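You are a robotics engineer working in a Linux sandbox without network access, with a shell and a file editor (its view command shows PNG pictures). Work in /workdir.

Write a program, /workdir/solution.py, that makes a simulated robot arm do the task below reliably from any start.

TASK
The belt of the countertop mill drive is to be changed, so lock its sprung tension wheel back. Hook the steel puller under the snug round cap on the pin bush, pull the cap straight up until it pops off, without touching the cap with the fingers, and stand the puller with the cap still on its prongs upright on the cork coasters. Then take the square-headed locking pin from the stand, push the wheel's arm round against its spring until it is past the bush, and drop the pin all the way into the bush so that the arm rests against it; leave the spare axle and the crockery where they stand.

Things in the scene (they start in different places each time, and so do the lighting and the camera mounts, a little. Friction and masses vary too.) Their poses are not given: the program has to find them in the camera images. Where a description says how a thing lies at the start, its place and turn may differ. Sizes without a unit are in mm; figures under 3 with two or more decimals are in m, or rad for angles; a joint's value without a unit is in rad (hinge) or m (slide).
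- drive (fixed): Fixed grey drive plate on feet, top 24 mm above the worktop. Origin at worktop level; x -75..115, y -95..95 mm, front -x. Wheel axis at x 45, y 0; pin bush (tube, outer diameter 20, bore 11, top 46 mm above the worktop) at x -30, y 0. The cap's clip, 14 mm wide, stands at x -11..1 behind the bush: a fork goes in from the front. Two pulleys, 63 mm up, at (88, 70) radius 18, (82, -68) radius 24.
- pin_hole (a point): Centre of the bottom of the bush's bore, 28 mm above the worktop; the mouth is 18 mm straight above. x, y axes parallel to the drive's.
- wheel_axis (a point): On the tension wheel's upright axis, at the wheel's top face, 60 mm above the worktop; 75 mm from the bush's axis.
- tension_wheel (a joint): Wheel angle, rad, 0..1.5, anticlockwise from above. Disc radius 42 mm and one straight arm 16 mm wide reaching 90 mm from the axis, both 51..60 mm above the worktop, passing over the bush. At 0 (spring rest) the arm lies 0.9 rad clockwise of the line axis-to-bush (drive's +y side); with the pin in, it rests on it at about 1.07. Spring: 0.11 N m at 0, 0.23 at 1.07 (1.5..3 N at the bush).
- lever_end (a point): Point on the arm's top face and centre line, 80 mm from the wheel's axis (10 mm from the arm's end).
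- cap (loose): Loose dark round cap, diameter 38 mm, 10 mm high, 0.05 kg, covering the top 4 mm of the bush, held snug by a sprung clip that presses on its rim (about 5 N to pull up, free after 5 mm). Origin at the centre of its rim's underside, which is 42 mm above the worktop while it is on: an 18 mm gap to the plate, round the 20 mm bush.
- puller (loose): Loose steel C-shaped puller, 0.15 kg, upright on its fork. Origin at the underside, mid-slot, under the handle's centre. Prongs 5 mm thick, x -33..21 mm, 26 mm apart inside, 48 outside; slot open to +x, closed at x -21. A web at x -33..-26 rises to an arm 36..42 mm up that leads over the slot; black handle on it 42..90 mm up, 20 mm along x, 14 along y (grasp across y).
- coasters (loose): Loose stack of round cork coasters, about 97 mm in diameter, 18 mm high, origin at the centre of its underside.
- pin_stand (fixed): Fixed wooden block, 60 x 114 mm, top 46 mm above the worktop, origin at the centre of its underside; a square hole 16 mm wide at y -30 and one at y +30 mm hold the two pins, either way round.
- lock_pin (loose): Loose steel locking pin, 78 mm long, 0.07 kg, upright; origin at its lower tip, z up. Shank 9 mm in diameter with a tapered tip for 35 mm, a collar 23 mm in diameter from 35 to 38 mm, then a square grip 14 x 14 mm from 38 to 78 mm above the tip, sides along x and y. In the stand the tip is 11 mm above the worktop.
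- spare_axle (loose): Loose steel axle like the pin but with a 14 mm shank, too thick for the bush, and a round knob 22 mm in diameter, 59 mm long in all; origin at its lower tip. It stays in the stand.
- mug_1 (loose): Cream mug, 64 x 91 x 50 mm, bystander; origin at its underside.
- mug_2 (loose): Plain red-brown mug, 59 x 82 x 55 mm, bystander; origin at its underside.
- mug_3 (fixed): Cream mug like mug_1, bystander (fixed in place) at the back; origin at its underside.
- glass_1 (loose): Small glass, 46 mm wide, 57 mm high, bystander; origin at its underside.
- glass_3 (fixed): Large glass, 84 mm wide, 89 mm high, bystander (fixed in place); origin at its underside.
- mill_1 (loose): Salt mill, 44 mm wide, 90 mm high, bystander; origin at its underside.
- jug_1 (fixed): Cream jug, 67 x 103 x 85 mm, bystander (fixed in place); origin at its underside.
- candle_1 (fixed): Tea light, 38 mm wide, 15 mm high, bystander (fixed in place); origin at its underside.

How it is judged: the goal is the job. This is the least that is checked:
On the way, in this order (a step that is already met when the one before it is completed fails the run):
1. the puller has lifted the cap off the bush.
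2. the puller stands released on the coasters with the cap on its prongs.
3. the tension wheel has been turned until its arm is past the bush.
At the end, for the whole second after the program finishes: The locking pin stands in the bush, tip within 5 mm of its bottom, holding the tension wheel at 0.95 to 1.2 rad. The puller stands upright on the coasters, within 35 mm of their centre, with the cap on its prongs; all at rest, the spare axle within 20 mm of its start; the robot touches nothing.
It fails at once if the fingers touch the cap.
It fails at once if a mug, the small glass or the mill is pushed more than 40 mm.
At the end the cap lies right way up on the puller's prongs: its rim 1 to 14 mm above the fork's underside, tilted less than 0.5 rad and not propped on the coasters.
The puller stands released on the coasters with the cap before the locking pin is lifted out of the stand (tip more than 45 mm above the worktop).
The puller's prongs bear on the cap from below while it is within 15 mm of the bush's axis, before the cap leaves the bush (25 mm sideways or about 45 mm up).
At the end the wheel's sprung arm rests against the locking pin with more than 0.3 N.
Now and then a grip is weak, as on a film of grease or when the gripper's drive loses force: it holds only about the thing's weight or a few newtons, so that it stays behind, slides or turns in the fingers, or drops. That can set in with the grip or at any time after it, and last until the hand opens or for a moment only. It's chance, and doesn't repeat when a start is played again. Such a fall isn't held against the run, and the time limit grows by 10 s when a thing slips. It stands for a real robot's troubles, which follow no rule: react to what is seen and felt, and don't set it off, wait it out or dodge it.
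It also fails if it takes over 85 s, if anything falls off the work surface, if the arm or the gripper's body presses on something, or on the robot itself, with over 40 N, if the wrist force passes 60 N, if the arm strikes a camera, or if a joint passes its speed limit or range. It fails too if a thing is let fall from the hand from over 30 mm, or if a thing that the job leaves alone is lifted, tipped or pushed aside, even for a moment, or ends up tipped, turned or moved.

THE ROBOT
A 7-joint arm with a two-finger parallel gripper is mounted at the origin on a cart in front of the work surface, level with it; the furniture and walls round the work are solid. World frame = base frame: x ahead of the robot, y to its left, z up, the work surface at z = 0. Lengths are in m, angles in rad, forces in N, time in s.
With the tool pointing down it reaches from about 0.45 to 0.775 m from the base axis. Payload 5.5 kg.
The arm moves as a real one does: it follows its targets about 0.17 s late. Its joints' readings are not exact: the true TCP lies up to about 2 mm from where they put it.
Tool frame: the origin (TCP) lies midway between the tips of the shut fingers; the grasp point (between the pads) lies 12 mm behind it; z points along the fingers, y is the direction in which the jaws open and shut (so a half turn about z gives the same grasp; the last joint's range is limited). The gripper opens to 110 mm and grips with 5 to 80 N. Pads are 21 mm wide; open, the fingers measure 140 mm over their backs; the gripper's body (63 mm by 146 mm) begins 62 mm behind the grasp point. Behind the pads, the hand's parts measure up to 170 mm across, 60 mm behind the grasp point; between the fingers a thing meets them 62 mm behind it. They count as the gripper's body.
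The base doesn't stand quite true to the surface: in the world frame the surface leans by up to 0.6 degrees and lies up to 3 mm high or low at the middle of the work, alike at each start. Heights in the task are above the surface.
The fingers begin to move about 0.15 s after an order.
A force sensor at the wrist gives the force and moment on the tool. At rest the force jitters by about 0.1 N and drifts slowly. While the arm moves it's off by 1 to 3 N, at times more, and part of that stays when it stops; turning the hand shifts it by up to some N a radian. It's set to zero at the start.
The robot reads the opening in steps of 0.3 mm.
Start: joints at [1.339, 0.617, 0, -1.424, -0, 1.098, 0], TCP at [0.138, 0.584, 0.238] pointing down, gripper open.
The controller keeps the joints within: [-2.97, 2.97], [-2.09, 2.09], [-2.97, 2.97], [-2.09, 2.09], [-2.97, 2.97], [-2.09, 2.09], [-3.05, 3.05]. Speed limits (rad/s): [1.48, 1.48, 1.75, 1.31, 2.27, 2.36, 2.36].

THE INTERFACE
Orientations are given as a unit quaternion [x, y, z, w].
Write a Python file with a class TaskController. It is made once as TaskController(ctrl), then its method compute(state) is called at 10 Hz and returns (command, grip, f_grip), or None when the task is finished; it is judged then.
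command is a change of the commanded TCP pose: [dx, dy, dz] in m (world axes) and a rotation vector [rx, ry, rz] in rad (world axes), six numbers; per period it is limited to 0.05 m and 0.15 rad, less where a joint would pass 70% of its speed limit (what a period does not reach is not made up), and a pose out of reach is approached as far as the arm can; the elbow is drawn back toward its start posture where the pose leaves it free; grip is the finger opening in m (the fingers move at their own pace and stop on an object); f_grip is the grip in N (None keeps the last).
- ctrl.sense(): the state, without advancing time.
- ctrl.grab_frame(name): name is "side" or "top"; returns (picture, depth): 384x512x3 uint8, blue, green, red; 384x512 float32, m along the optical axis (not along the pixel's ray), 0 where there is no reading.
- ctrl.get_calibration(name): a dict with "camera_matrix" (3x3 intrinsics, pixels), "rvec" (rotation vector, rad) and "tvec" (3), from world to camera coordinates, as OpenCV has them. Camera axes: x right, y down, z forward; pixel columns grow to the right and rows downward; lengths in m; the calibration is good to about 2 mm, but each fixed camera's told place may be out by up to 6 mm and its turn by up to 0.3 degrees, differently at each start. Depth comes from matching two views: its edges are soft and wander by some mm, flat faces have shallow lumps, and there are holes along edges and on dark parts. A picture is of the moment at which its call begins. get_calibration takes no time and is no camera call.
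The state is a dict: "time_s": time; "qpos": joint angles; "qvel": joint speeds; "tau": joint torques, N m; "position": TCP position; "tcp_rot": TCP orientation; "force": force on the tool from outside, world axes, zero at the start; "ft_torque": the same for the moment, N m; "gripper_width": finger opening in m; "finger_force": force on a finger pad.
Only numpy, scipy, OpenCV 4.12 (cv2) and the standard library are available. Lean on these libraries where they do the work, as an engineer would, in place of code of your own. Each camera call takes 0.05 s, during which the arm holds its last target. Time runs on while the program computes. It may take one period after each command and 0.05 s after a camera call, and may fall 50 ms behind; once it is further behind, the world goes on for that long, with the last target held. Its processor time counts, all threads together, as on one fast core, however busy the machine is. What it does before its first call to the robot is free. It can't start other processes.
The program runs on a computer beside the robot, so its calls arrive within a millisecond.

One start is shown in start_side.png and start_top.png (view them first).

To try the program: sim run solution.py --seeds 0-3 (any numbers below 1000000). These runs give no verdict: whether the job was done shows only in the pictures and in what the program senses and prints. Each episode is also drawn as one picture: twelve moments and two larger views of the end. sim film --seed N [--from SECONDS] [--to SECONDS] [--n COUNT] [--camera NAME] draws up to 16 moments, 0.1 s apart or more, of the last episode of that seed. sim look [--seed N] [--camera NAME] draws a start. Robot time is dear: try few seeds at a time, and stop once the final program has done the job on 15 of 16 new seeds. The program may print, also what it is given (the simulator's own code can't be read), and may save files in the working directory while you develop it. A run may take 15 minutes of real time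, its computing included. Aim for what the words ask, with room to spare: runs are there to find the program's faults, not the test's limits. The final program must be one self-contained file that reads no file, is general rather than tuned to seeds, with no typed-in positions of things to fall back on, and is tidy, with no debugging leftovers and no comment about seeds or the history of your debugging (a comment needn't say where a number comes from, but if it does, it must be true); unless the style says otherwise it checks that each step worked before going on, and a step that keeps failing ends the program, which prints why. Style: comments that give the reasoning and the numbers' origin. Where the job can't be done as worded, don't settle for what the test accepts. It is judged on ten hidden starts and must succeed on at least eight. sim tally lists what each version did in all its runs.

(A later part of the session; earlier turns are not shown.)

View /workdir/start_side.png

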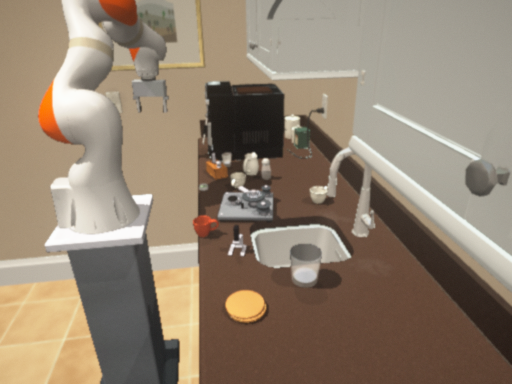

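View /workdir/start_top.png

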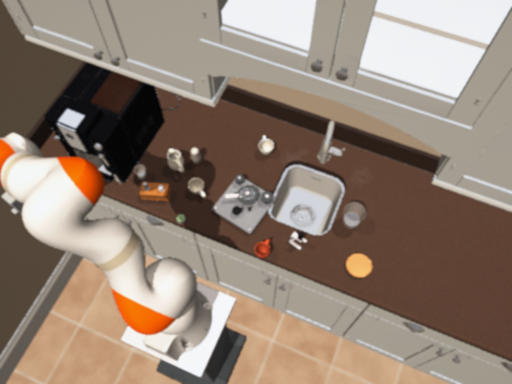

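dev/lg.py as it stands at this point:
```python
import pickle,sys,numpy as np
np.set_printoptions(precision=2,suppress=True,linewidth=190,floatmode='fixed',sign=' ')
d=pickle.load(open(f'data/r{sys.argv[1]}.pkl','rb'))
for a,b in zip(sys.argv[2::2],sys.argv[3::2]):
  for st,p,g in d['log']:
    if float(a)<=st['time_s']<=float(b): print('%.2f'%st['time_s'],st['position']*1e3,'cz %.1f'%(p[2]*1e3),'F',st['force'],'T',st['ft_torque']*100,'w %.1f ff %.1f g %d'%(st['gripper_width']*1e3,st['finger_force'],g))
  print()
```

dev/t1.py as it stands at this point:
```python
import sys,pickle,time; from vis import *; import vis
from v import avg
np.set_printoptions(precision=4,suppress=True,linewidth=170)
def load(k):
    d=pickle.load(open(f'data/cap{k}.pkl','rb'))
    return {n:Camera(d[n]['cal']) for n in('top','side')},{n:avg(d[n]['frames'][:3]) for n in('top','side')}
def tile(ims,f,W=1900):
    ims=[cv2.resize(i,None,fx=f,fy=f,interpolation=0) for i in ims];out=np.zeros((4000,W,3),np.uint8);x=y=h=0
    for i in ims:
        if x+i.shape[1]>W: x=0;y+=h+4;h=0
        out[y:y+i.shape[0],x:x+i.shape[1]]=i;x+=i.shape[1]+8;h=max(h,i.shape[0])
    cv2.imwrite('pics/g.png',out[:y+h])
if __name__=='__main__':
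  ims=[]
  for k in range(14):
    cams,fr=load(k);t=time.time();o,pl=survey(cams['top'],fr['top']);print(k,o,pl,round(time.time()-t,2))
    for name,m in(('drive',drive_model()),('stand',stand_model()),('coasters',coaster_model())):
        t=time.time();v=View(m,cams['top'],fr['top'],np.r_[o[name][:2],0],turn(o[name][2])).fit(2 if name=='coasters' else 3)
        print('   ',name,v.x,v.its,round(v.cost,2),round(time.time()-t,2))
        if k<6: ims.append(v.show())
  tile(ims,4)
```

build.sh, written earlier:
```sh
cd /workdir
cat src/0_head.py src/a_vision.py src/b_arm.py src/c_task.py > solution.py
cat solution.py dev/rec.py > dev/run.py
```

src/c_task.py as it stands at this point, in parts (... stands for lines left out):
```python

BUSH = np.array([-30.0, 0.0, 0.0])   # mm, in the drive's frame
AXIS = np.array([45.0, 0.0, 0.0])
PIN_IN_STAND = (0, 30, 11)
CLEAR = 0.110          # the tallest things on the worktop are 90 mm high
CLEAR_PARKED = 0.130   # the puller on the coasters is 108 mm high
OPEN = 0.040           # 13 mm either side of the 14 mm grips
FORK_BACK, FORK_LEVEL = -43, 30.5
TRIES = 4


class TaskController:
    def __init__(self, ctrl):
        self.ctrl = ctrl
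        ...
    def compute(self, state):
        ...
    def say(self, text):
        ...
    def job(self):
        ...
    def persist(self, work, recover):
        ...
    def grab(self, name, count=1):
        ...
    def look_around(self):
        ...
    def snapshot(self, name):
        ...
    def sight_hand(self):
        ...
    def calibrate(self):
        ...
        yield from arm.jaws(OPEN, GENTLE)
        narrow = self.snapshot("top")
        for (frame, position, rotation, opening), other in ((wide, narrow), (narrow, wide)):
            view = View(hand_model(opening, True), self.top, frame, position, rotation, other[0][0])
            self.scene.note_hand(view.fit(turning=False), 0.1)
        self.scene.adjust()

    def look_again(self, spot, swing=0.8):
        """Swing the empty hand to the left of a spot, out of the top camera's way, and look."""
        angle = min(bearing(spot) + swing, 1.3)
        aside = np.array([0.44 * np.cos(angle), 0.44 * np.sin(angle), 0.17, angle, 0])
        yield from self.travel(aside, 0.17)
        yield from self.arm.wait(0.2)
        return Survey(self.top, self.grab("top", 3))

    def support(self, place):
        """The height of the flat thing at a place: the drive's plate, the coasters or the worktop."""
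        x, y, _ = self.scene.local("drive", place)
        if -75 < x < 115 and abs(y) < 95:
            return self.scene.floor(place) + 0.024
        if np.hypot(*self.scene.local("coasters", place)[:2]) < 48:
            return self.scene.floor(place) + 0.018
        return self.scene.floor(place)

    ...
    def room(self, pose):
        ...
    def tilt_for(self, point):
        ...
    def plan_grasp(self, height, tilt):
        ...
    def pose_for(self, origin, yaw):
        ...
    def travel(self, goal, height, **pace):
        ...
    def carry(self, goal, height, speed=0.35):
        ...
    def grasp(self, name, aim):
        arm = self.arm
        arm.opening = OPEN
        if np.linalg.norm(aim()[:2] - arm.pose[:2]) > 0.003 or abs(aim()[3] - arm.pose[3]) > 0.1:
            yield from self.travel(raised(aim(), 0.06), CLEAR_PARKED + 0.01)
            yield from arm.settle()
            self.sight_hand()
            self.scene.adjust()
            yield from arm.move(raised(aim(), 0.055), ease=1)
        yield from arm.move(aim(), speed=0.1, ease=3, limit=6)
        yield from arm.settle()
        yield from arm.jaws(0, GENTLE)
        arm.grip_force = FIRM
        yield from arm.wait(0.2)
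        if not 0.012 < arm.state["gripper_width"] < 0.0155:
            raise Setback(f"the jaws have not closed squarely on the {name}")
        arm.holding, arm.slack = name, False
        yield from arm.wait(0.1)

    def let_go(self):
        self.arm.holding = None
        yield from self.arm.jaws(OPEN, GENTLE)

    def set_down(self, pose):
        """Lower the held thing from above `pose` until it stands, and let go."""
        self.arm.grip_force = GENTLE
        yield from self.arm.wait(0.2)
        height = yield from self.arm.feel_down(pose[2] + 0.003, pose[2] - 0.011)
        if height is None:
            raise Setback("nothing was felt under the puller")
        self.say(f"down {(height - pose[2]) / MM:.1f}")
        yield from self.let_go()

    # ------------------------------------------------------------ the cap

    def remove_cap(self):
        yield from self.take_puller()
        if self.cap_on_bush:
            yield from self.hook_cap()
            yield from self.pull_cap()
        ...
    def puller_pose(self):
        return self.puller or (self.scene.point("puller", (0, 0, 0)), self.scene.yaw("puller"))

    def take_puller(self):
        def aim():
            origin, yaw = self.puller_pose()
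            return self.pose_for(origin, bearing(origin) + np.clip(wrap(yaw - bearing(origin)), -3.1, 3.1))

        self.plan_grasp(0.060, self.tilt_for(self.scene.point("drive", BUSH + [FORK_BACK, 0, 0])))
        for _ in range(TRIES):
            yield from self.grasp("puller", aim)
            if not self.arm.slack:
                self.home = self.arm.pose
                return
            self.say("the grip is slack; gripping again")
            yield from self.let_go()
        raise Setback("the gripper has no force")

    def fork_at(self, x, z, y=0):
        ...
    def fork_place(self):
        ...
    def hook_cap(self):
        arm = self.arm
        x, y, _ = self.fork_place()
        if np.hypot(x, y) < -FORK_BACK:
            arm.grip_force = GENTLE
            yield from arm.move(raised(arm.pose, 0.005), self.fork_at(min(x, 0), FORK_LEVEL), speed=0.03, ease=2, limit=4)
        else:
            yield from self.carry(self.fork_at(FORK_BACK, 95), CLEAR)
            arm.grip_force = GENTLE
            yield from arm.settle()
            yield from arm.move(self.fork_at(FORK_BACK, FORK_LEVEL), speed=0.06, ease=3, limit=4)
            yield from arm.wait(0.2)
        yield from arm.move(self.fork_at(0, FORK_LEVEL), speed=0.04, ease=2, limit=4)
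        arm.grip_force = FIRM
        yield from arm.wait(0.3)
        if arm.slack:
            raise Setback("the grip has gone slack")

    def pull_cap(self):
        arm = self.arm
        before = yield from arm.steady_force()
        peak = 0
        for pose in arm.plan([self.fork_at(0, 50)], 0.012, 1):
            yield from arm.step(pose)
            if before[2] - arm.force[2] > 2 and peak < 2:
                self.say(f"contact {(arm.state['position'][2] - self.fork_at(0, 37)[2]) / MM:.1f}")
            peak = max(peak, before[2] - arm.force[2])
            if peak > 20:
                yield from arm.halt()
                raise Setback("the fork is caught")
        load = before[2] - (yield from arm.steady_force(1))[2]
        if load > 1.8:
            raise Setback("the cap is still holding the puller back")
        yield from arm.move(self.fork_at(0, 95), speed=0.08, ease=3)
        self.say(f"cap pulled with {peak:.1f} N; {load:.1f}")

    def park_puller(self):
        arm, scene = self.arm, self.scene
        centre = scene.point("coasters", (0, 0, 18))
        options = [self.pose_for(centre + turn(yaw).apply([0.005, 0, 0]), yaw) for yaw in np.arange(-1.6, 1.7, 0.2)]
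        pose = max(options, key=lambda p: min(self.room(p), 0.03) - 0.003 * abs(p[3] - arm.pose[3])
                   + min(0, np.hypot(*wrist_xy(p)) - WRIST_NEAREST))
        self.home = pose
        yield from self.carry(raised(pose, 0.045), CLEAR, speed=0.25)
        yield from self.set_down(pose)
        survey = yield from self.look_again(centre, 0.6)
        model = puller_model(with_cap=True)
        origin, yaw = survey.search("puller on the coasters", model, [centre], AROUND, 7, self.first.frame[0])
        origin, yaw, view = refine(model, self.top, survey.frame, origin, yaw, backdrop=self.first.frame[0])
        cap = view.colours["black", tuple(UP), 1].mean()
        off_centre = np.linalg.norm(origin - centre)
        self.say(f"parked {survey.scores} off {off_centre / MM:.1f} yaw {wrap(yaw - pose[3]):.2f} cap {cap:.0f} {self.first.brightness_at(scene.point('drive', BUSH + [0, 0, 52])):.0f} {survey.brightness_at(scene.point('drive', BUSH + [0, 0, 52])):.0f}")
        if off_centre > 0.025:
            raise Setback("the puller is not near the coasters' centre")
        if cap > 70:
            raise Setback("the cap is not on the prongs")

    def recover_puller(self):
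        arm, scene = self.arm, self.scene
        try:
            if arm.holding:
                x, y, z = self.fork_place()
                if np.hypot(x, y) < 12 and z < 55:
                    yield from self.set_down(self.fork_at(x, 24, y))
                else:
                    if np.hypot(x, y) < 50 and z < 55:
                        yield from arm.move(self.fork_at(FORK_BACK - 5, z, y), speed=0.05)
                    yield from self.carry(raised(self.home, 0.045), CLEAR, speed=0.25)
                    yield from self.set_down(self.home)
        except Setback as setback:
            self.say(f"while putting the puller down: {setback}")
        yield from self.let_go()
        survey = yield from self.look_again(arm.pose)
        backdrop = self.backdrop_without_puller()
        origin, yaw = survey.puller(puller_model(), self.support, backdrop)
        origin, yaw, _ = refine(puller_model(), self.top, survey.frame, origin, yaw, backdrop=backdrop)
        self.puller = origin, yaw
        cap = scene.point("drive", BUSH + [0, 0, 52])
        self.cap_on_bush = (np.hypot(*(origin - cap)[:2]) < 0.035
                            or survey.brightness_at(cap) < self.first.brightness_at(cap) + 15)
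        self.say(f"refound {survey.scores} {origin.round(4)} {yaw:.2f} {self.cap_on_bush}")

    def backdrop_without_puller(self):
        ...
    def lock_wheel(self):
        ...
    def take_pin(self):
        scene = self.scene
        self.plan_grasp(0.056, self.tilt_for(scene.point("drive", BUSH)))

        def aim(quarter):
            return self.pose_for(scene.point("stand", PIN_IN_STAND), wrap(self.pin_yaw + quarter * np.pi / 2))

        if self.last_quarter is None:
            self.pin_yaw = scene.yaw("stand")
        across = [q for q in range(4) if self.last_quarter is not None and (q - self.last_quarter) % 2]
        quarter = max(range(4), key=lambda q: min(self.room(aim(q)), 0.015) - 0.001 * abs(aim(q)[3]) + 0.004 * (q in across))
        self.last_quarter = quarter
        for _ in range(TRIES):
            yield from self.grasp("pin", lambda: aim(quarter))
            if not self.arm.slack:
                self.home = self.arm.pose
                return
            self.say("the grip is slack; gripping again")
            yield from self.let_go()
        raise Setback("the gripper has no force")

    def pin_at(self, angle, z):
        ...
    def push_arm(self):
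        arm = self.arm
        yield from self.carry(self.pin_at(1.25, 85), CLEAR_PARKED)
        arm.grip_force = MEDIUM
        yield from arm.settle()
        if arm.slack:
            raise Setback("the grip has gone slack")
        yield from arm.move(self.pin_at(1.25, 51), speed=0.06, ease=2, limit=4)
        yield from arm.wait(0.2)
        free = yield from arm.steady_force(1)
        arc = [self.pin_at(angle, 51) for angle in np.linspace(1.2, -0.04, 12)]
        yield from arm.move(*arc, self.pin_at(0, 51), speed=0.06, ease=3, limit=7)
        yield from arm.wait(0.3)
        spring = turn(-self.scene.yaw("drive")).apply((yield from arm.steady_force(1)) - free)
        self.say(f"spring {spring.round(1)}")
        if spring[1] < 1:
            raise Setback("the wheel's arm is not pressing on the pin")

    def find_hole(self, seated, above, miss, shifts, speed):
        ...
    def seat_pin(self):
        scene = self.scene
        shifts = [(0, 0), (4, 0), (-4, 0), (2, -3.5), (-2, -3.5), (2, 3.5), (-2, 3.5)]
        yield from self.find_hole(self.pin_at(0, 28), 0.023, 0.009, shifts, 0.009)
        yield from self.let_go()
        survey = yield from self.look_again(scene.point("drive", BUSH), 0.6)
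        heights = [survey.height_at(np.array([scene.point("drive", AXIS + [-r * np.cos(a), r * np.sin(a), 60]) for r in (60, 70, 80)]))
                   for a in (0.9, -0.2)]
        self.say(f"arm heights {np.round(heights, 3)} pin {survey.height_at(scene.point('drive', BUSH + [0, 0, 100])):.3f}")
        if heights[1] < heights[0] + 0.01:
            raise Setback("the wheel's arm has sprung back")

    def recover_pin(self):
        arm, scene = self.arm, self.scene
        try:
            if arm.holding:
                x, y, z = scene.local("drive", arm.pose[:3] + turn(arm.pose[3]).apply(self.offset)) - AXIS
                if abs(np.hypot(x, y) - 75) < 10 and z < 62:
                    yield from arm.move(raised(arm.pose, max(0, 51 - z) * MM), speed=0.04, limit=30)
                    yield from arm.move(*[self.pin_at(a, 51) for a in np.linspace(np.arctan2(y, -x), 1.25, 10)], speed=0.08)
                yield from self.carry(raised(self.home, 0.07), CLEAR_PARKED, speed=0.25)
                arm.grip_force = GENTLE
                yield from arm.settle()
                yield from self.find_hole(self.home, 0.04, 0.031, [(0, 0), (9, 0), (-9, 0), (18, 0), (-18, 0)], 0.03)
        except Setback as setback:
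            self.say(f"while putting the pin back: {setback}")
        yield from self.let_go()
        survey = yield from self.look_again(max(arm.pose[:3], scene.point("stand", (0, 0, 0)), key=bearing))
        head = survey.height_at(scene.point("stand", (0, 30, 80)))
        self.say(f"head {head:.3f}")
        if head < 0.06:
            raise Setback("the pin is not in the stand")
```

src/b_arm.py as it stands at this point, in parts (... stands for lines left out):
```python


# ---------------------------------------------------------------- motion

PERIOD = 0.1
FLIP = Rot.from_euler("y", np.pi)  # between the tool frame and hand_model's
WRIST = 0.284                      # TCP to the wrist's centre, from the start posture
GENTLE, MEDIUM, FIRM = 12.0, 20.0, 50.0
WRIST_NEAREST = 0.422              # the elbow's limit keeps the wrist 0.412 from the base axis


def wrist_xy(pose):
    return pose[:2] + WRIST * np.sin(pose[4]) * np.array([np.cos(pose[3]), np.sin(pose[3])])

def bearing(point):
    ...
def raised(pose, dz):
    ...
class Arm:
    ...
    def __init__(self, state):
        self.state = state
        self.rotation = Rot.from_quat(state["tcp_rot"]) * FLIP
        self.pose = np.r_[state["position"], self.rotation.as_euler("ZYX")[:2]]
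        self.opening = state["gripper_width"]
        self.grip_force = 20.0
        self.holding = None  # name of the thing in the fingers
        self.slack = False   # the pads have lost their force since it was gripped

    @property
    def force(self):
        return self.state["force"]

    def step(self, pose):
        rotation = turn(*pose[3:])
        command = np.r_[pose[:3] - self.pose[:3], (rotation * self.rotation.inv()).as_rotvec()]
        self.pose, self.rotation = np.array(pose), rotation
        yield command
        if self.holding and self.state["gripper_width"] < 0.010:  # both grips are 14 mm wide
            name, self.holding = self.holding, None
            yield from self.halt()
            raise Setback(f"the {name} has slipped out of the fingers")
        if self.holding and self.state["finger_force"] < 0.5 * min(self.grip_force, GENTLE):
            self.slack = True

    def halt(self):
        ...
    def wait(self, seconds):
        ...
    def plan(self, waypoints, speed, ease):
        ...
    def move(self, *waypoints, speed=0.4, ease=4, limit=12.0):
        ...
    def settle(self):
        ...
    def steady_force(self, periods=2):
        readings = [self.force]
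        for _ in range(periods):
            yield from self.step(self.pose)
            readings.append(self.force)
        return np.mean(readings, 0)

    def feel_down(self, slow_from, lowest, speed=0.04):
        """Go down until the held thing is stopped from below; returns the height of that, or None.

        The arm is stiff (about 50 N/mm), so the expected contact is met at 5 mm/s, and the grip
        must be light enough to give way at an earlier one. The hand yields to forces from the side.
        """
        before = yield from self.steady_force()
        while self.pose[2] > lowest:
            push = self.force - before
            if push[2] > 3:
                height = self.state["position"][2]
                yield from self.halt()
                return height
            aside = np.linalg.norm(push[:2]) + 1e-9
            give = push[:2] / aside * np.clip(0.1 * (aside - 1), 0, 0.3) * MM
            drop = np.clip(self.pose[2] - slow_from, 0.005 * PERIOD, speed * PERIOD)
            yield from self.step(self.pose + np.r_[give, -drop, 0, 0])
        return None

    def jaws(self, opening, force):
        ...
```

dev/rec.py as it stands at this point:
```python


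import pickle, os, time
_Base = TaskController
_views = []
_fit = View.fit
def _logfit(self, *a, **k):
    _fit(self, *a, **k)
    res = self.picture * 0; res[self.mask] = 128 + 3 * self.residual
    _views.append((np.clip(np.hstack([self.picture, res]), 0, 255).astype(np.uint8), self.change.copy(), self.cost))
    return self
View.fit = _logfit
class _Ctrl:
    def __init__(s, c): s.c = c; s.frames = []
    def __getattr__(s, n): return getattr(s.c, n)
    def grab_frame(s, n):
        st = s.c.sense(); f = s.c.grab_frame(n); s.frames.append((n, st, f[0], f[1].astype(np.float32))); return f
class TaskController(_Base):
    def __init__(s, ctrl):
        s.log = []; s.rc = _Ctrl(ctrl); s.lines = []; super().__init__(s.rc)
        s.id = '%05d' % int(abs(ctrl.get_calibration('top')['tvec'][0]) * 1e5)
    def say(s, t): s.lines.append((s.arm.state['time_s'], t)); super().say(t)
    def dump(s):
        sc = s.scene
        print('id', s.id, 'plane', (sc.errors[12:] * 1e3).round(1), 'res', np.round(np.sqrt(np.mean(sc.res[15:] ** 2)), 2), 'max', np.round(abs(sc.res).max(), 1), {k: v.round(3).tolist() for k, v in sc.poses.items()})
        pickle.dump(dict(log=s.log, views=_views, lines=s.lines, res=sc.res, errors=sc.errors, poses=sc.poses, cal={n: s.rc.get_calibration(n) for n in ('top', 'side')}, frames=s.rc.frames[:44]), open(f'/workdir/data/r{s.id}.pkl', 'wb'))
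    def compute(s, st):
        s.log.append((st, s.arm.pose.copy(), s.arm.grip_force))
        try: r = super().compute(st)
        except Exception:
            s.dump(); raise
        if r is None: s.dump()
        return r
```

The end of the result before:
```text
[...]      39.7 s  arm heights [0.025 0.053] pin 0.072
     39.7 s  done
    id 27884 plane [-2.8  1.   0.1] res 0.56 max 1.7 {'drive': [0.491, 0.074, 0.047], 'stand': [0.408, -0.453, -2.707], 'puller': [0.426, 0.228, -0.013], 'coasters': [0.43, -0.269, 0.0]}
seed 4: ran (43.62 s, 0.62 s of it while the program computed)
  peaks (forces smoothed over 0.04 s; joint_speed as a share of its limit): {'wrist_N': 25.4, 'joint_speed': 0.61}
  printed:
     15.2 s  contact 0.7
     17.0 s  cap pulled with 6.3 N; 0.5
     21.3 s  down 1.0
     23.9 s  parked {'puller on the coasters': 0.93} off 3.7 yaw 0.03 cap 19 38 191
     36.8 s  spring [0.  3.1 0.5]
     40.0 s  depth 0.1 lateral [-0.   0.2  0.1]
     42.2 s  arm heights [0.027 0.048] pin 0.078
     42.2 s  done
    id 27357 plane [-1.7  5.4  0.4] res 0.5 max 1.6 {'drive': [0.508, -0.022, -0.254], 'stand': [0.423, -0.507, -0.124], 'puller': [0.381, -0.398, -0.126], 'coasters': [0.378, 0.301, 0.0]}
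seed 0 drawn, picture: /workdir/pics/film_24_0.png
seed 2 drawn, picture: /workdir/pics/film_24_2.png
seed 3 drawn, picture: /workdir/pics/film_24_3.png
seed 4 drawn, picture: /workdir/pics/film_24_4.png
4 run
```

```bash
cd /workdir; python3 dev/lg.py 27443 7.5 12.5 | cut -c1-140; cat > dev/last.py <<'E'
from t1 import *
ims=[]
for a in sys.argv[1:]:
    d=pickle.load(open(f'data/r{a}.pkl','rb'));T=[f for f in d['frames'] if f[0]=='top']
    for f in T[5::3]: ims.append(f[2][130:310,120:400])
tile(ims,3,1700)
E
python3 dev/last.py 27443 26464 27884 27357
```

View /workdir/pics/g.png

```text
7.57 [ 393.31  284.96   51.40] cz 51.4 F [ 0.76 -0.41 -0.00] T [-0.85 -3.61  0.09] w 30.9 ff 0.0 g 12
7.67 [ 393.32  284.94   51.38] cz 51.4 F [ 0.84 -0.35 -1.56] T [ 0.28 -7.49  0.92] w 14.0 ff 12.0 g 12
7.77 [ 393.35  284.91   51.36] cz 51.4 F [ 0.93 -0.40 -0.99] T [-0.58 -6.57  1.07] w 14.0 ff 12.0 g 12
7.87 [ 393.30  284.92   51.36] cz 51.4 F [ 0.78 -0.35 -1.08] T [ 0.23 -6.76  1.18] w 13.7 ff 50.0 g 50
7.97 [ 393.32  284.90   51.34] cz 51.4 F [ 0.75 -0.33 -1.15] T [ 0.92 -5.69  1.14] w 13.7 ff 50.0 g 50
8.07 [ 393.33  284.93   51.35] cz 51.4 F [ 0.77 -0.27 -1.13] T [ 0.89 -6.38 -0.36] w 13.7 ff 50.0 g 50
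8.17 [ 393.30  284.94   51.68] cz 54.9 F [ 0.50 -0.31 -1.88] T [ 1.14 -6.28  0.72] w 13.7 ff 50.0 g 50
8.27 [ 393.26  284.88   53.85] cz 61.8 F [ 0.53 -0.18 -2.17] T [ 0.32 -5.02  0.43] w 13.7 ff 50.0 g 50
8.37 [ 393.29  284.89   58.93] cz 72.2 F [ 0.32 -1.04 -2.38] T [ 0.02 -6.24  0.68] w 13.7 ff 50.0 g 50
8.47 [ 393.31  284.93   67.30] cz 86.1 F [ 0.12 -0.61 -2.29] T [-0.02 -5.81  0.36] w 13.7 ff 50.0 g 50
8.57 [ 393.32  284.99   79.07] cz 103.5 F [ 0.99 -0.59 -2.79] T [ 0.86 -5.10 -0.09] w 13.7 ff 50.0 g 50
8.67 [ 393.52  284.62   94.05] cz 121.3 F [ 0.43 -0.28 -2.66] T [ 6.27 -4.65 -0.42] w 13.7 ff 50.0 g 50
8.77 [ 393.89  281.57  110.51] cz 135.6 F [ 1.44  0.81 -1.27] T [ 7.63 -4.36  0.45] w 13.7 ff 50.0 g 50
8.87 [ 394.71  274.02  125.81] cz 146.4 F [-0.11  1.07 -1.54] T [ 9.90 -4.16  0.49] w 13.7 ff 50.0 g 50
8.97 [ 396.04  261.32  138.43] cz 153.7 F [-0.11 -0.01  0.40] T [ 9.67 -4.05  0.88] w 13.7 ff 50.0 g 50
9.07 [ 397.88  243.16  147.78] cz 157.6 F [-0.18  0.32 -0.21] T [ 8.21 -4.65  0.47] w 13.7 ff 50.0 g 50
9.17 [ 400.46  219.54  153.75] cz 158.0 F [ 0.84  0.70 -0.74] T [ 9.09 -5.25  0.81] w 13.7 ff 50.0 g 50
9.27 [ 403.32  190.95  156.48] cz 158.0 F [ 1.51  0.06 -0.95] T [ 3.94 -4.17  0.70] w 13.7 ff 50.0 g 50
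9.37 [ 406.48  159.77  157.50] cz 158.0 F [ 0.52 -0.36 -1.18] T [-0.35 -5.62  0.22] w 13.7 ff 50.0 g 50
9.47 [ 409.52  127.74  157.80] cz 158.0 F [ 0.87 -1.29 -1.01] T [-2.05 -6.07  0.84] w 13.7 ff 37.5 g 50
9.57 [ 412.50   95.90  157.68] cz 155.8 F [ 1.74 -1.54 -1.29] T [ -5.73 -12.09   0.06] w 13.7 ff 50.0 g 50
9.67 [ 415.16   66.17  156.54] cz 153.6 F [ 1.03 -2.51 -0.17] T [-12.08  -5.99   0.22] w 13.7 ff 50.0 g 50
9.77 [ 417.33   40.43  154.71] cz 151.3 F [ 0.30 -1.54 -0.99] T [-12.99  -5.19   0.12] w 13.7 ff 50.0 g 50
9.87 [ 418.98   19.50  152.60] cz 149.1 F [ 0.32 -2.33 -1.75] T [-14.18  -5.71   0.31] w 13.7 ff 50.0 g 50
9.97 [ 420.18    3.83  150.42] cz 146.9 F [-0.55 -1.89 -2.19] T [-14.70  -5.01   0.78] w 13.7 ff 50.0 g 50
10.07 [420.90  -6.65 148.21] cz 144.7 F [ 0.93 -1.93 -1.71] T [-13.83  -5.80   0.98] w 13.7 ff 50.0 g 50
10.17 [421.34 -12.14 146.21] cz 144.7 F [ 0.35 -1.30 -1.68] T [-10.66  -5.98   1.12] w 14.0 ff 12.0 g 12
10.27 [421.44 -14.33 145.20] cz 144.7 F [ 0.46 -1.30 -1.77] T [-8.15 -5.89  0.83] w 14.0 ff 12.0 g 12
10.37 [421.55 -15.07 144.83] cz 144.7 F [ 0.39 -1.21 -1.20] T [-6.54 -4.61  0.62] w 14.0 ff 12.0 g 12
10.47 [421.57 -15.31 144.70] cz 144.7 F [ 0.88 -0.71 -1.13] T [-5.38 -4.87  1.41] w 14.0 ff 12.0 g 12
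10.57 [421.59 -15.41 144.48] cz 142.7 F [ 0.51 -1.13 -0.94] T [-4.59 -4.67  1.70] w 14.0 ff 12.0 g 12
10.67 [421.60 -15.42 143.24] cz 138.8 F [ 1.08 -1.13 -0.46] T [-5.68 -5.87  1.43] w 14.0 ff 12.0 g 12
10.77 [421.61 -15.45 140.38] cz 132.9 F [ 0.19 -1.04 -0.50] T [-5.14 -3.39  0.38] w 14.0 ff 12.0 g 12
10.87 [421.60 -15.44 135.83] cz 127.1 F [ 0.24 -1.24 -1.01] T [-4.77 -3.72  0.51] w 14.0 ff 12.0 g 12
10.97 [421.65 -15.45 130.43] cz 121.2 F [ 0.84 -0.81 -1.24] T [-4.91 -6.25  1.39] w 14.0 ff 12.0 g 12
11.07 [421.61 -15.44 124.74] cz 115.4 F [ 0.83 -0.91 -1.60] T [-6.21 -4.56  1.30] w 14.0 ff 12.0 g 12
11.17 [421.60 -15.48 118.91] cz 109.5 F [-0.13 -0.81 -1.55] T [-4.92 -4.39  1.65] w 14.0 ff 12.0 g 12
11.27 [421.59 -15.46 113.05] cz 103.6 F [ 0.24 -0.97 -0.96] T [-5.38 -3.16  0.88] w 14.0 ff 12.0 g 12
11.37 [421.64 -15.48 107.22] cz 97.8 F [ 0.27 -1.24 -1.15] T [-6.59 -4.47  1.42] w 14.0 ff 12.0 g 12
11.47 [421.62 -15.48 101.34] cz 91.9 F [ 0.37 -1.15 -1.95] T [-5.17 -4.63  1.27] w 14.0 ff 12.0 g 12
11.57 [421.58 -15.48  95.48] cz 86.0 F [ 0.48 -0.78 -1.34] T [-5.03 -4.76  0.70] w 14.0 ff 12.0 g 12
11.67 [421.59 -15.49  89.79] cz 82.1 F [ 0.50 -1.49 -1.23] T [-4.97 -5.58  0.87] w 14.0 ff 12.0 g 12
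11.77 [421.53 -15.44  85.14] cz 80.2 F [ 0.50 -1.37 -1.72] T [-5.41 -5.16  0.84] w 14.0 ff 12.0 g 12
11.87 [421.52 -15.50  82.17] cz 80.2 F [ 0.18 -1.21 -1.74] T [-4.69 -4.72  0.72] w 14.0 ff 12.0 g 12
11.97 [421.53 -15.47  80.83] cz 80.2 F [ 0.80 -0.82 -1.65] T [-4.95 -5.30  0.87] w 14.0 ff 12.0 g 12
12.07 [421.69 -15.50  80.35] cz 80.2 F [ 0.77 -1.22 -1.48] T [-5.66 -2.73  0.74] w 14.0 ff 12.0 g 12
12.17 [422.91 -15.90  80.21] cz 80.1 F [ 0.18 -1.02 -1.75] T [-4.14 -2.24  1.29] w 14.0 ff 12.0 g 12
12.27 [425.47 -16.57  80.14] cz 80.1 F [-0.05 -0.75 -1.48] T [-3.73 -1.74  0.84] w 14.0 ff 12.0 g 12
12.37 [428.83 -17.62  80.11] cz 80.1 F [ 0.58 -0.73 -1.37] T [-4.75 -3.29  0.51] w 14.0 ff 12.0 g 12
12.47 [432.44 -18.72  80.10] cz 80.1 F [ 0.39 -0.36 -1.17] T [-4.79 -5.43  1.10] w 14.0 ff 12.0 g 12
```

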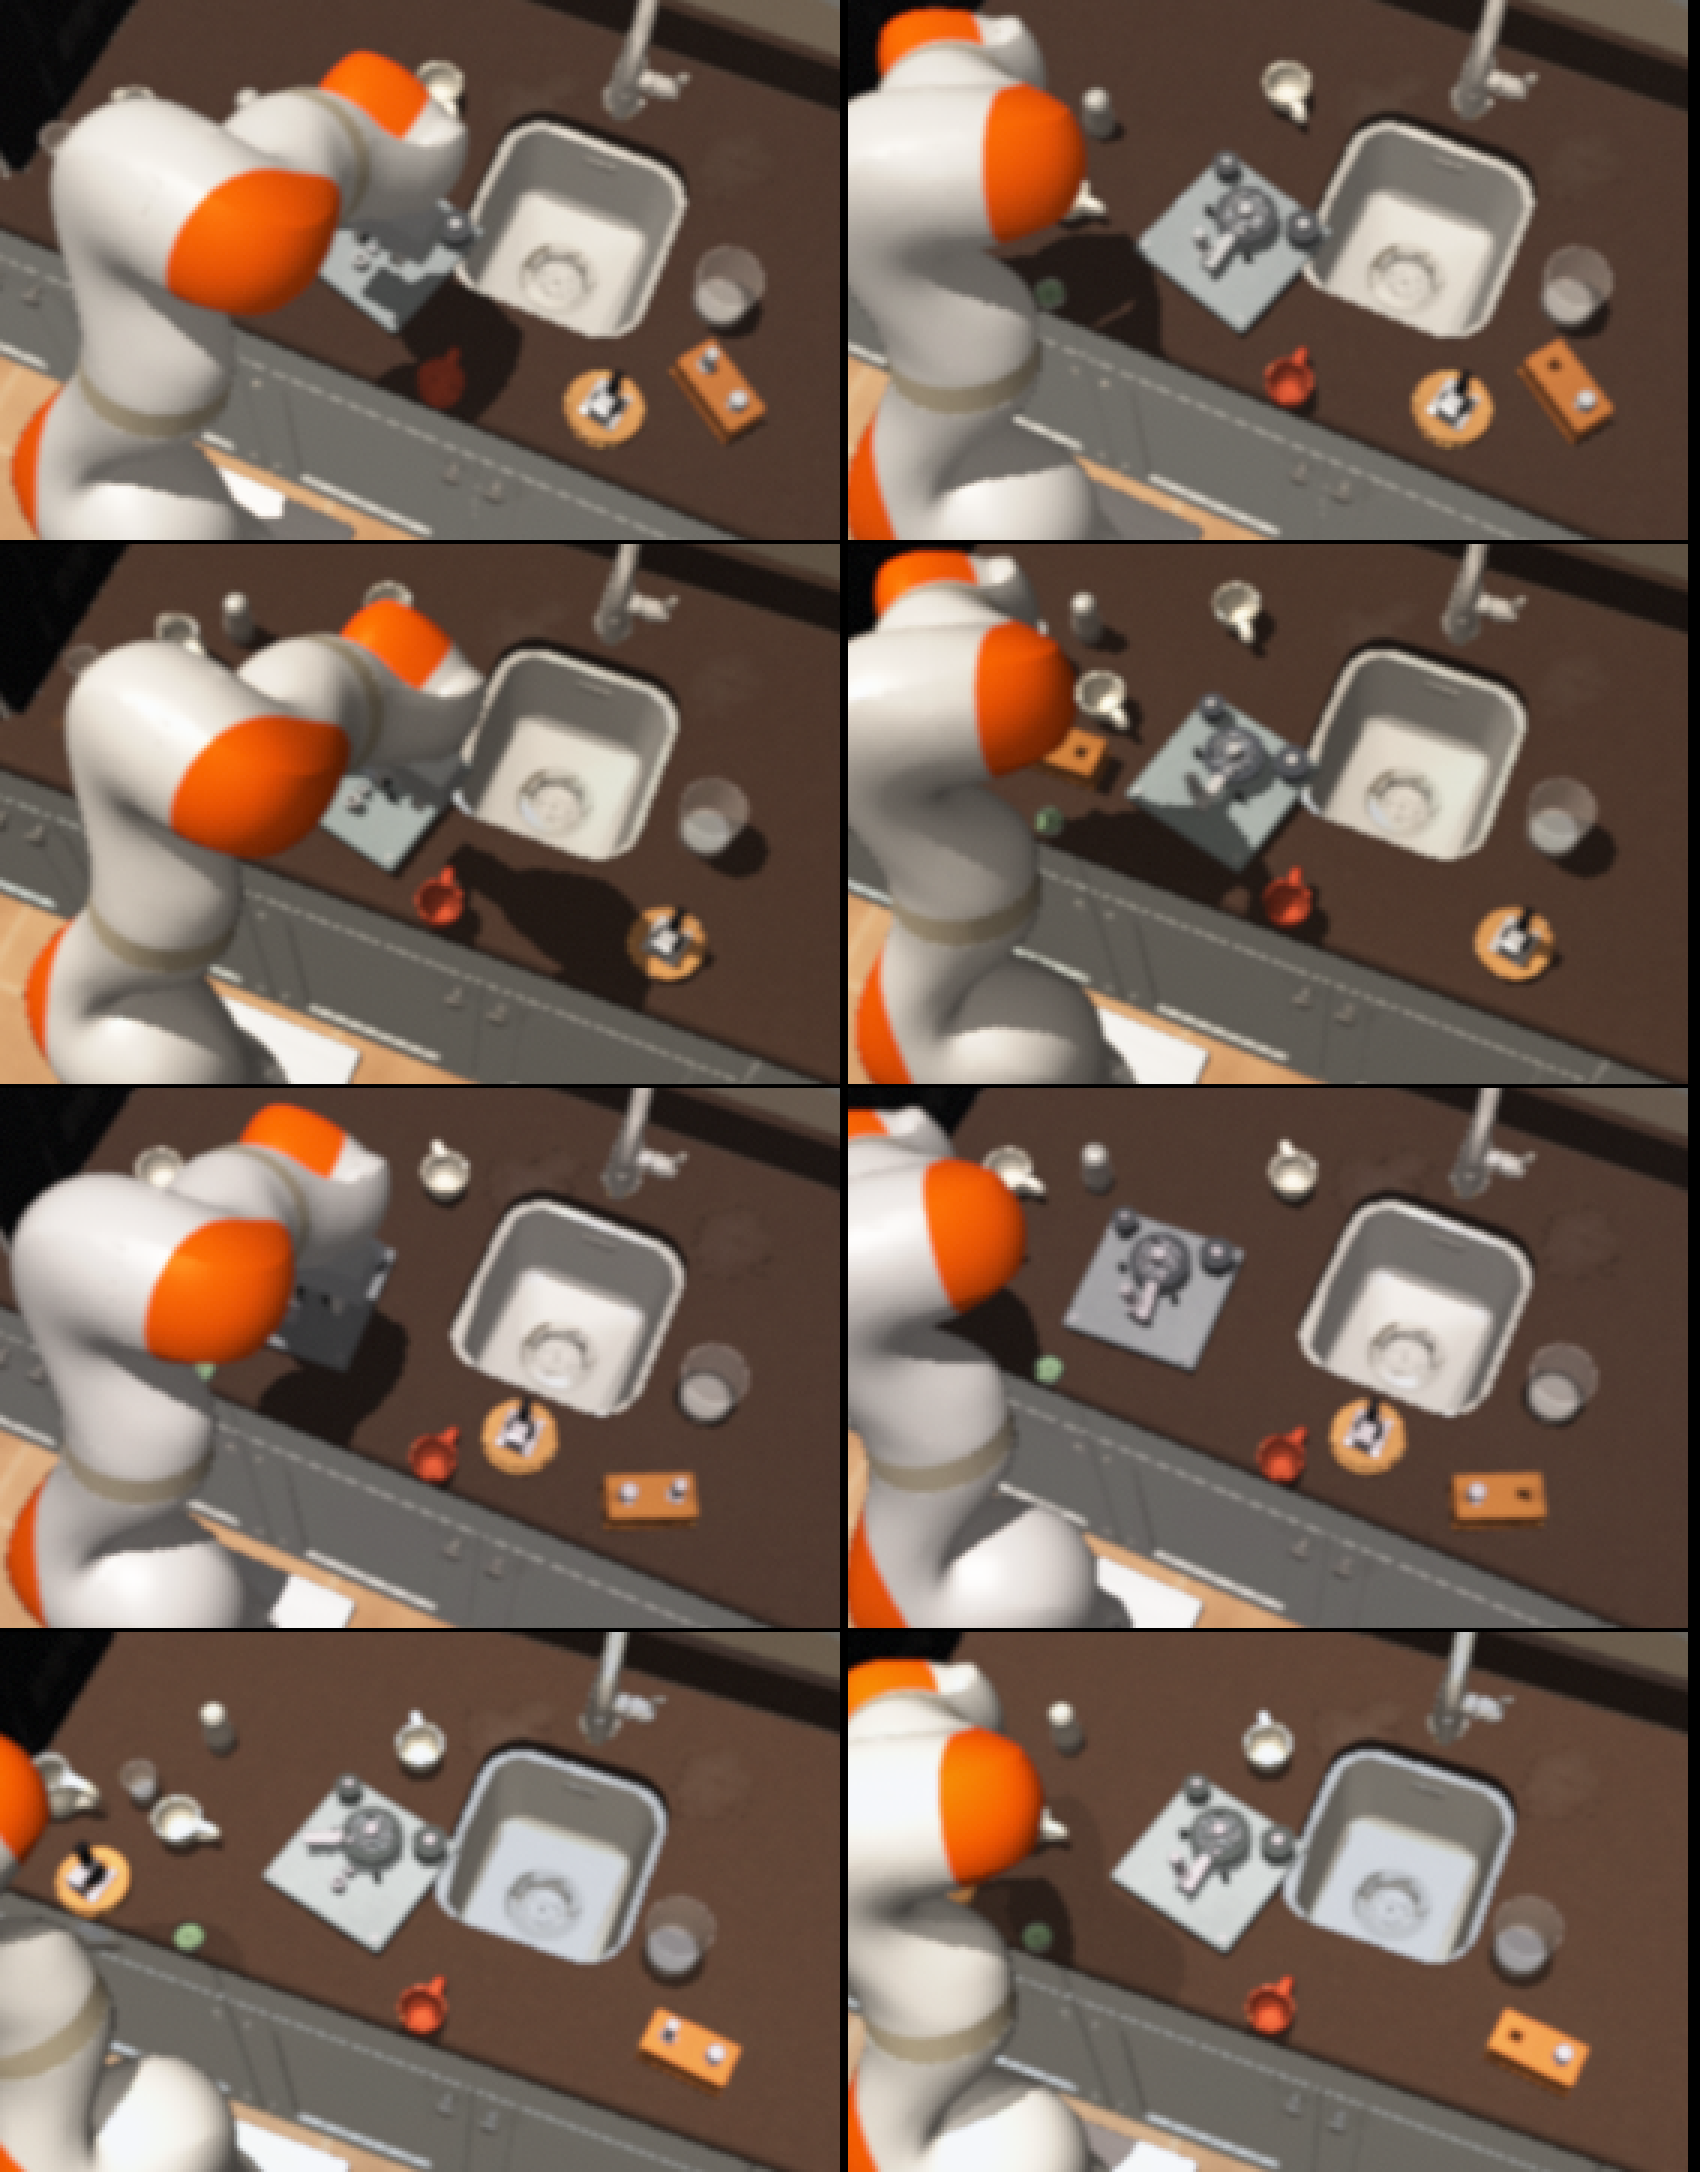

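```bash
cd /workdir; python3 - <<'E'
s=open('src/c_task.py').read()
s=s.replace("FORK_BACK, FORK_LEVEL = -43, 30.5","FORK_BACK, FORK_LEVEL = -42, 30.5\nSWEEP_LEVEL = 51.5")
a=s.index("    def look_again");b=s.index("    def support")
s=s[:a]+'''    def look_again(self):
        """Take the empty hand aside, where neither the arm nor its shadow is on the work, and look."""
        yield from self.travel(ASIDE, ASIDE[2])
        yield from self.arm.wait(0.2)
        return Survey(self.top, self.grab("top", 3))

'''+s[b:]
s=s.replace("TRIES = 4","TRIES = 4\nASIDE = np.array([0.12, 0.43, 0.17, 1.0, 0])")
s=s.replace("look_again(centre, 0.6)","look_again()").replace("look_again(arm.pose)","look_again()").replace('look_again(scene.point("drive", BUSH), 0.6)',"look_again()").replace('look_again(max(arm.pose[:3], scene.point("stand", (0, 0, 0)), key=bearing))',"look_again()")
a=s.index("    def set_down");b=s.index("    # ------------------------------------------------------------ the cap")
s=s[:a]+'''    def touch_down(self, pose, most):
        """Lower the held thing onto a flat support, which it should meet at `pose`.

        If it has slid down in the fingers, by up to `most`, it is pressed back up with the
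        loosest grip. Returns how much higher than expected the hand is at the contact.
        """
        arm = self.arm
        arm.grip_force = GENTLE
        height = yield from arm.feel_down(pose[2] + 0.002, pose[2] - 0.012)
        if height is not None and height > pose[2] + most:
            raise Setback(f"the {arm.holding} has met something too early")
        if height is not None and height > pose[2] + 0.006:
            self.say(f"the {arm.holding} has slid {(height - pose[2]) / MM:.0f} mm; pressing it back")
            arm.grip_force = LOOSE
            yield from arm.wait(0.2)
            yield from arm.move(raised(pose, 0.003), speed=0.02, ease=2, limit=30)
            yield from arm.wait(0.2)
            arm.grip_force = GENTLE
            yield from arm.wait(0.2)
            yield from arm.move(raised(pose, 0.005), ease=1, limit=60)
            yield from arm.wait(0.2)
            height = yield from arm.feel_down(pose[2] + 0.005, pose[2] - 0.012)
        if height is None:
            raise Setback(f"nothing was felt under the {arm.holding}")
        self.say(f"down {(height - pose[2]) / MM:.1f}")
        return height - pose[2]

    def gauge(self, pose, most, clearance):
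        """Touch the drive's plate, correct the held thing's height by that, and lift it clear."""
        self.offset[2] -= yield from self.touch_down(pose, most)
        yield from self.arm.move(raised(self.arm.pose, clearance), speed=0.08, ease=2, limit=60)
        yield from self.arm.wait(0.2)

    def set_down(self, pose):
        yield from self.arm.wait(0.2)
        yield from self.touch_down(pose, 0.05)
        yield from self.let_go()

'''+s[b:]
s=s.replace('''            arm.grip_force = GENTLE
            yield from arm.settle()
            yield from arm.move(self.fork_at(FORK_BACK, FORK_LEVEL), speed=0.06, ease=3, limit=4)
            yield from arm.wait(0.2)
        yield from arm.move(self.fork_at(0, FORK_LEVEL), speed=0.04, ease=2, limit=4)
''','''            yield from arm.settle()
            yield from self.gauge(self.fork_at(FORK_BACK, 24), 0.022, (FORK_LEVEL - 24) * MM)
        try:
            yield from arm.move(self.fork_at(0, FORK_LEVEL), speed=0.04, ease=2, limit=4)
        except Setback:
            if not arm.holding or self.fork_place()[0] < -12:
                raise
            yield from arm.move(self.fork_at(self.fork_place()[0] - 5, FORK_LEVEL), speed=0.04, ease=2, limit=60)
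''').replace("self.fork_at(FORK_BACK, 95), CLEAR)","self.fork_at(FORK_BACK, 80), CLEAR)")
s=s.replace("arm.plan([self.fork_at(0, 50)], 0.012, 1)","arm.plan([raised(arm.pose, 0.018)], 0.012, 1)").replace("arm.move(self.fork_at(0, 95), speed=0.08, ease=3)","arm.move(raised(arm.pose, 0.045), speed=0.08, ease=3)")
s=s.replace('''self.pin_at(1.25, 85), CLEAR_PARKED)
        arm.grip_force = MEDIUM
        yield from arm.settle()
        if arm.slack:
            raise Setback("the grip has gone slack")
        yield from arm.move(self.pin_at(1.25, 51), speed=0.06, ease=2, limit=4)
        yield from arm.wait(0.2)
''','''self.pin_at(1.25, 62), CLEAR_PARKED)
        yield from arm.settle()
        yield from self.gauge(self.pin_at(1.25, 24), 0.034, (SWEEP_LEVEL - 24) * MM)
        arm.grip_force = MEDIUM
        if arm.slack:
            raise Setback("the grip has gone slack")
''').replace("self.pin_at(angle, 51)","self.pin_at(angle, SWEEP_LEVEL)").replace("self.pin_at(0, 51)","self.pin_at(0, SWEEP_LEVEL)").replace("self.pin_at(a, 51)","self.pin_at(a, SWEEP_LEVEL)").replace("51 - z","SWEEP_LEVEL - z")
s=s.replace("1.25, 24), 0.034","1.25, 24), 0.034")
s=s.replace('cap = view.colours["black", tuple(UP), 1].mean()','cap = view.colours["black", tuple(UP), 1]').replace("cap {cap:.0f}","cap {cap.round()}").replace("if cap > 70:","if cap.mean() > 90:")
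s=s.replace("plan_grasp(0.060","plan_grasp(0.061").replace("plan_grasp(0.056","plan_grasp(0.057")
open('src/c_task.py','w').write(s)
s=open('src/b_arm.py').read()
s=s.replace("GENTLE, MEDIUM, FIRM = 12.0","LOOSE, GENTLE, MEDIUM, FIRM = 5.0, 12.0")
s=s.replace('''        if self.holding and self.state["finger_force"] < 0.5 * min(self.grip_force, GENTLE):
            self.slack = True
''','')
s=s.replace("        self.slack = False   # the pads have lost their force since it was gripped\n","")
s=s.replace("    def step(self, pose):",'''    @property
    def slack(self):
        return self.state["finger_force"] < 0.6 * min(self.grip_force, MEDIUM)

    def step(self, pose):''')
s=s.replace("speed=0.04):","speed=0.05):").replace("if push[2] > 3:","if push[2] > 2.5:")
open('src/b_arm.py','w').write(s)
s=open('src/c_task.py').read().replace("arm.holding, arm.slack = name, False","arm.holding = name").replace('''        arm.grip_force = MEDIUM
        if arm.slack:
            raise Setback("the grip has gone slack")
''','''        if arm.slack:
            raise Setback("the grip has gone slack")
        arm.grip_force = MEDIUM
''')
open('src/c_task.py','w').write(s)
s=open('dev/rec.py').read()
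s=s.replace("        try: r = super()","""        if s.arm.holding and len(s.log) > 4 and st['finger_force'] < .9 * min(l[2] for l in s.log[-4:]):
            if st['time_s'] - getattr(s, 'lw', 0) > .5: s.say('**** weak %.1f w %.1f z %.0f' % (st['finger_force'], st['gripper_width'] * 1e3, st['position'][2] * 1e3))
            s.lw = st['time_s']
        try: r = super()""")
open('dev/rec.py','w').write(s)
E
sh dev/build.sh; sim run dev/run.py --seeds 5-12 2>&1 | cut -c1-220
```

```text
seed 5: ran (48.91 s, 0.51 s of it while the program computed)
  peaks (forces smoothed over 0.04 s; joint_speed as a share of its limit): {'wrist_N': 23.27, 'joint_speed': 0.56}
  printed:
     15.0 s  down 0.0
     17.9 s  contact 0.6
     19.6 s  cap pulled with 6.3 N; 0.9
     24.6 s  down -1.7
     29.5 s  parked {'puller on the coasters': 0.85} off 6.2 yaw -0.03 cap [61. 67. 84.] 41 183
     37.8 s  down -0.1
     40.9 s  spring [-0.1  3.8  0.3]
     44.4 s  depth -1.2 lateral [ 0.1  0.2 -1.2]
     47.5 s  arm heights [0.024 0.053] pin 0.068
     47.5 s  done
    id 26875 plane [-10.8   1.3   0.3] res 0.9 max 2.6 {'drive': [0.482, 0.008, -0.131], 'stand': [0.397, 0.269, 0.165], 'puller': [0.444, -0.248, -2.745], 'coasters': [0.414, -0.461, 0.0]}
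seed 6: ran (49.18 s, 0.28 s of it while the program computed)
  peaks (forces smoothed over 0.04 s; joint_speed as a share of its limit): {'wrist_N': 22.71, 'joint_speed': 0.62}
  printed:
     12.9 s  down 1.6
     15.8 s  contact 0.5
     17.5 s  cap pulled with 5.7 N; 0.8
     22.8 s  down -2.0
     28.0 s  parked {'puller on the coasters': 0.87} off 5.0 yaw -0.01 cap [84. 83. 95.] 58 192
     37.9 s  down -6.1
     41.0 s  spring [ 0.1  4.  -0.5]
     44.4 s  depth -0.6 lateral [ 0.1  0.2 -0.6]
     47.7 s  arm heights [0.019 0.05 ] pin 0.073
     47.7 s  done
    id 30088 plane [-3.   2.2  1.1] res 0.47 max 1.2 {'drive': [0.488, -0.032, -0.075], 'stand': [0.458, 0.22, 0.502], 'puller': [0.42, -0.375, 1.171], 'coasters': [0.432, -0.544, 0.0]}
seed 7: stopped at 39.25 s: the arm or the gripper's body pressed on something with over 40 N (arm wrist2 on upper_left_c5) (39.25 s, 0.57 s of it while the program computed)
  peaks (forces smoothed over 0.04 s; joint_speed as a share of its limit): {'wrist_N': 14.83, 'joint_speed': 0.58}
  printed:
      8.0 s  **** weak 6.8 w 14.0 z 52
      8.1 s  the grip is slack; gripping again
      9.8 s  **** weak 8.5 w 14.0 z 52
      9.9 s  the grip is slack; gripping again
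     16.1 s  down -0.2
     19.0 s  contact 0.6
     20.7 s  cap pulled with 6.1 N; 1.1
     26.2 s  down -2.5
     31.2 s  parked {'puller on the coasters': 0.92} off 7.8 yaw -0.01 cap [51. 59. 65.] 37 167
seed 8: ran (47.65 s, 0.55 s of it while the program computed)
  peaks (forces smoothed over 0.04 s; joint_speed as a share of its limit): {'wrist_N': 21.75, 'joint_speed': 0.62}
  printed:
     12.6 s  down -1.1
     15.4 s  contact 0.6
     17.1 s  cap pulled with 5.1 N; 0.4
     21.1 s  down -0.6
     25.4 s  parked {'puller on the coasters': 0.86} off 5.4 yaw -0.02 cap [60. 75. 88.] 40 183
     36.4 s  down 1.4
     39.5 s  spring [-0.6  2.9 -0.2]
     42.9 s  depth -0.7 lateral [ 0.3 -0.  -0.7]
     46.1 s  arm heights [0.028 0.047] pin 0.065
     46.1 s  done
    id 26236 plane [-3.6  3.1  1.3] res 0.42 max 1.5 {'drive': [0.534, -0.039, 0.168], 'stand': [0.529, -0.483, 0.239], 'puller': [0.442, 0.242, -0.207], 'coasters': [0.389, -0.295, 0.0]}
seed 9: ran (82.32 s, 0.62 s of it while the program computed)
  peaks (forces smoothed over 0.04 s; joint_speed as a share of its limit): {'wrist_N': 23.61, 'joint_speed': 0.61}
  printed:
     13.2 s  down 1.9
     16.1 s  contact 0.5
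     17.8 s  cap pulled with 5.5 N; 0.8
     22.8 s  down -3.2
     27.4 s  parked {'puller on the coasters': 0.84} off 5.1 yaw -0.01 cap [66. 75. 82.] 42 169
     35.7 s  down -0.6
     38.8 s  spring [ 0.5  3.  -0.2]
     40.4 s  depth 13.2 lateral [ 0.2  0.2 13.2]
     42.6 s  depth 13.6 lateral [ 3.9  0.2 13.6]
     44.5 s  depth 17.1 lateral [-4.1  0.2 17.1]
     46.6 s  depth 14.5 lateral [ 2.  -3.1 14.5]
     48.4 s  depth 17.2 lateral [-2.1 -3.3 17.2]
     50.4 s  depth 15.4 lateral [ 2.   3.5 15.4]
     52.1 s  depth 17.2 lateral [-2.1  3.6 17.2]
     52.1 s  trying again: the pin does not go into the hole
     59.3 s  depth -0.2 lateral [ 0.   0.  -0.2]
     62.1 s  head 0.074
     71.0 s  down -0.2
     74.1 s  spring [ 0.2  3.1 -0.4]
     77.6 s  depth -1.2 lateral [ 0.1  0.1 -1.2]
     80.8 s  arm heights [0.023 0.051] pin 0.064
     80.8 s  done
    id 27872 plane [-5.6 -1.2  0.3] res 0.73 max 2.4 {'drive': [0.529, -0.018, 0.165], 'stand': [0.462, 0.165, 2.526], 'puller': [0.521, -0.466, 0.356], 'coasters': [0.416, -0.422, 0.0]}
seed 10: ran (46.91 s, 0.51 s of it while the program computed)
  peaks (forces smoothed over 0.04 s; joint_speed as a share of its limit): {'wrist_N': 24.36, 'joint_speed': 0.59}
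  printed:
     13.9 s  down 3.1
     16.7 s  contact -0.5
     18.5 s  cap pulled with 5.8 N; 0.6
     22.6 s  down 1.6
     25.4 s  parked {'puller on the coasters': 0.93} off 6.1 yaw 0.01 cap [36. 39. 48.] 45 147
     35.8 s  down 0.5
     38.9 s  spring [-0.   3.2 -0.2]
     42.2 s  depth -0.1 lateral [ 0.1  0.2 -0.1]
     45.5 s  arm heights [0.024 0.05 ] pin 0.074
     45.5 s  done
    id 26794 plane [-1.5  4.   1.1] res 0.51 max 1.5 {'drive': [0.508, -0.04, -0.212], 'stand': [0.406, -0.37, -0.733], 'puller': [0.442, -0.467, 1.422], 'coasters': [0.451, 0.356, 0.0]}
seed 11: ran (50.69 s, 0.49 s of it while the program computed)
  peaks (forces smoothed over 0.04 s; joint_speed as a share of its limit): {'wrist_N': 25.98, 'joint_speed': 0.61}
  printed:
      8.7 s  **** weak 4.3 w 14.0 z 48
      8.8 s  the grip is slack; gripping again
     15.8 s  down 1.8
     18.6 s  contact -0.5
     20.4 s  cap pulled with 5.4 N; 0.3
     24.3 s  down 1.3
     26.7 s  parked {'puller on the coasters': 0.83} off 4.3 yaw 0.02 cap [27. 28. 32.] 34 156
     37.4 s  down 1.6
     40.5 s  spring [0.2 2.9 0.2]
     42.0 s  depth 14.2 lateral [ 0.2  0.2 14.2]
     46.0 s  depth -0.3 lateral [ 3.3  0.  -0.3]
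     49.2 s  arm heights [0.025 0.054] pin 0.082
     49.2 s  done
    id 28076 plane [ 1.2  1.1 -0.9] res 0.67 max 2.0 {'drive': [0.467, -0.022, -0.284], 'stand': [0.436, -0.394, 0.184], 'puller': [0.558, -0.438, 1.702], 'coasters': [0.378, 0.308, 0.0]}
seed 12: ran (52.68 s, 0.38 s of it while the program computed)
  peaks (forces smoothed over 0.04 s; joint_speed as a share of its limit): {'wrist_N': 23.64, 'joint_speed': 0.6}
  printed:
     15.7 s  down 1.9
     18.6 s  contact 0.6
     20.3 s  cap pulled with 5.2 N; 0.3
     23.9 s  down 2.8
     26.3 s  parked {'puller on the coasters': 0.91} off 4.8 yaw 0.01 cap [30. 33. 38.] 43 182
     35.2 s  **** weak 8.7 w 14.0 z 166
     37.3 s  the pin has slid 7 mm; pressing it back
     39.2 s  down 3.8
     42.3 s  spring [-0.4  3.1  0.1]
     43.9 s  depth 13.3 lateral [ 0.2  0.2 13.3]
     48.1 s  depth -1.3 lateral [ 3.1 -0.3 -1.3]
     51.2 s  arm heights [0.018 0.049] pin 0.073
     51.2 s  done
    id 29532 plane [-5.  -3.7  0.4] res 0.74 max 2.3 {'drive': [0.493, 0.009, -0.196], 'stand': [0.454, -0.466, 2.865], 'puller': [0.408, -0.335, 2.726], 'coasters': [0.376, 0.306, 0.0]}
seed 5 drawn, picture: /workdir/pics/film_32_5.png
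seed 6 drawn, picture: /workdir/pics/film_32_6.png
seed 7 drawn, picture: /workdir/pics/film_32_7.png
seed 8 drawn, picture: /workdir/pics/film_32_8.png
seed 9 drawn, picture: /workdir/pics/film_32_9.png
seed 10 drawn, picture: /workdir/pics/film_32_10.png
seed 11 drawn, picture: /workdir/pics/film_32_11.png
seed 12 drawn, picture: /workdir/pics/film_32_12.png
8 run
```

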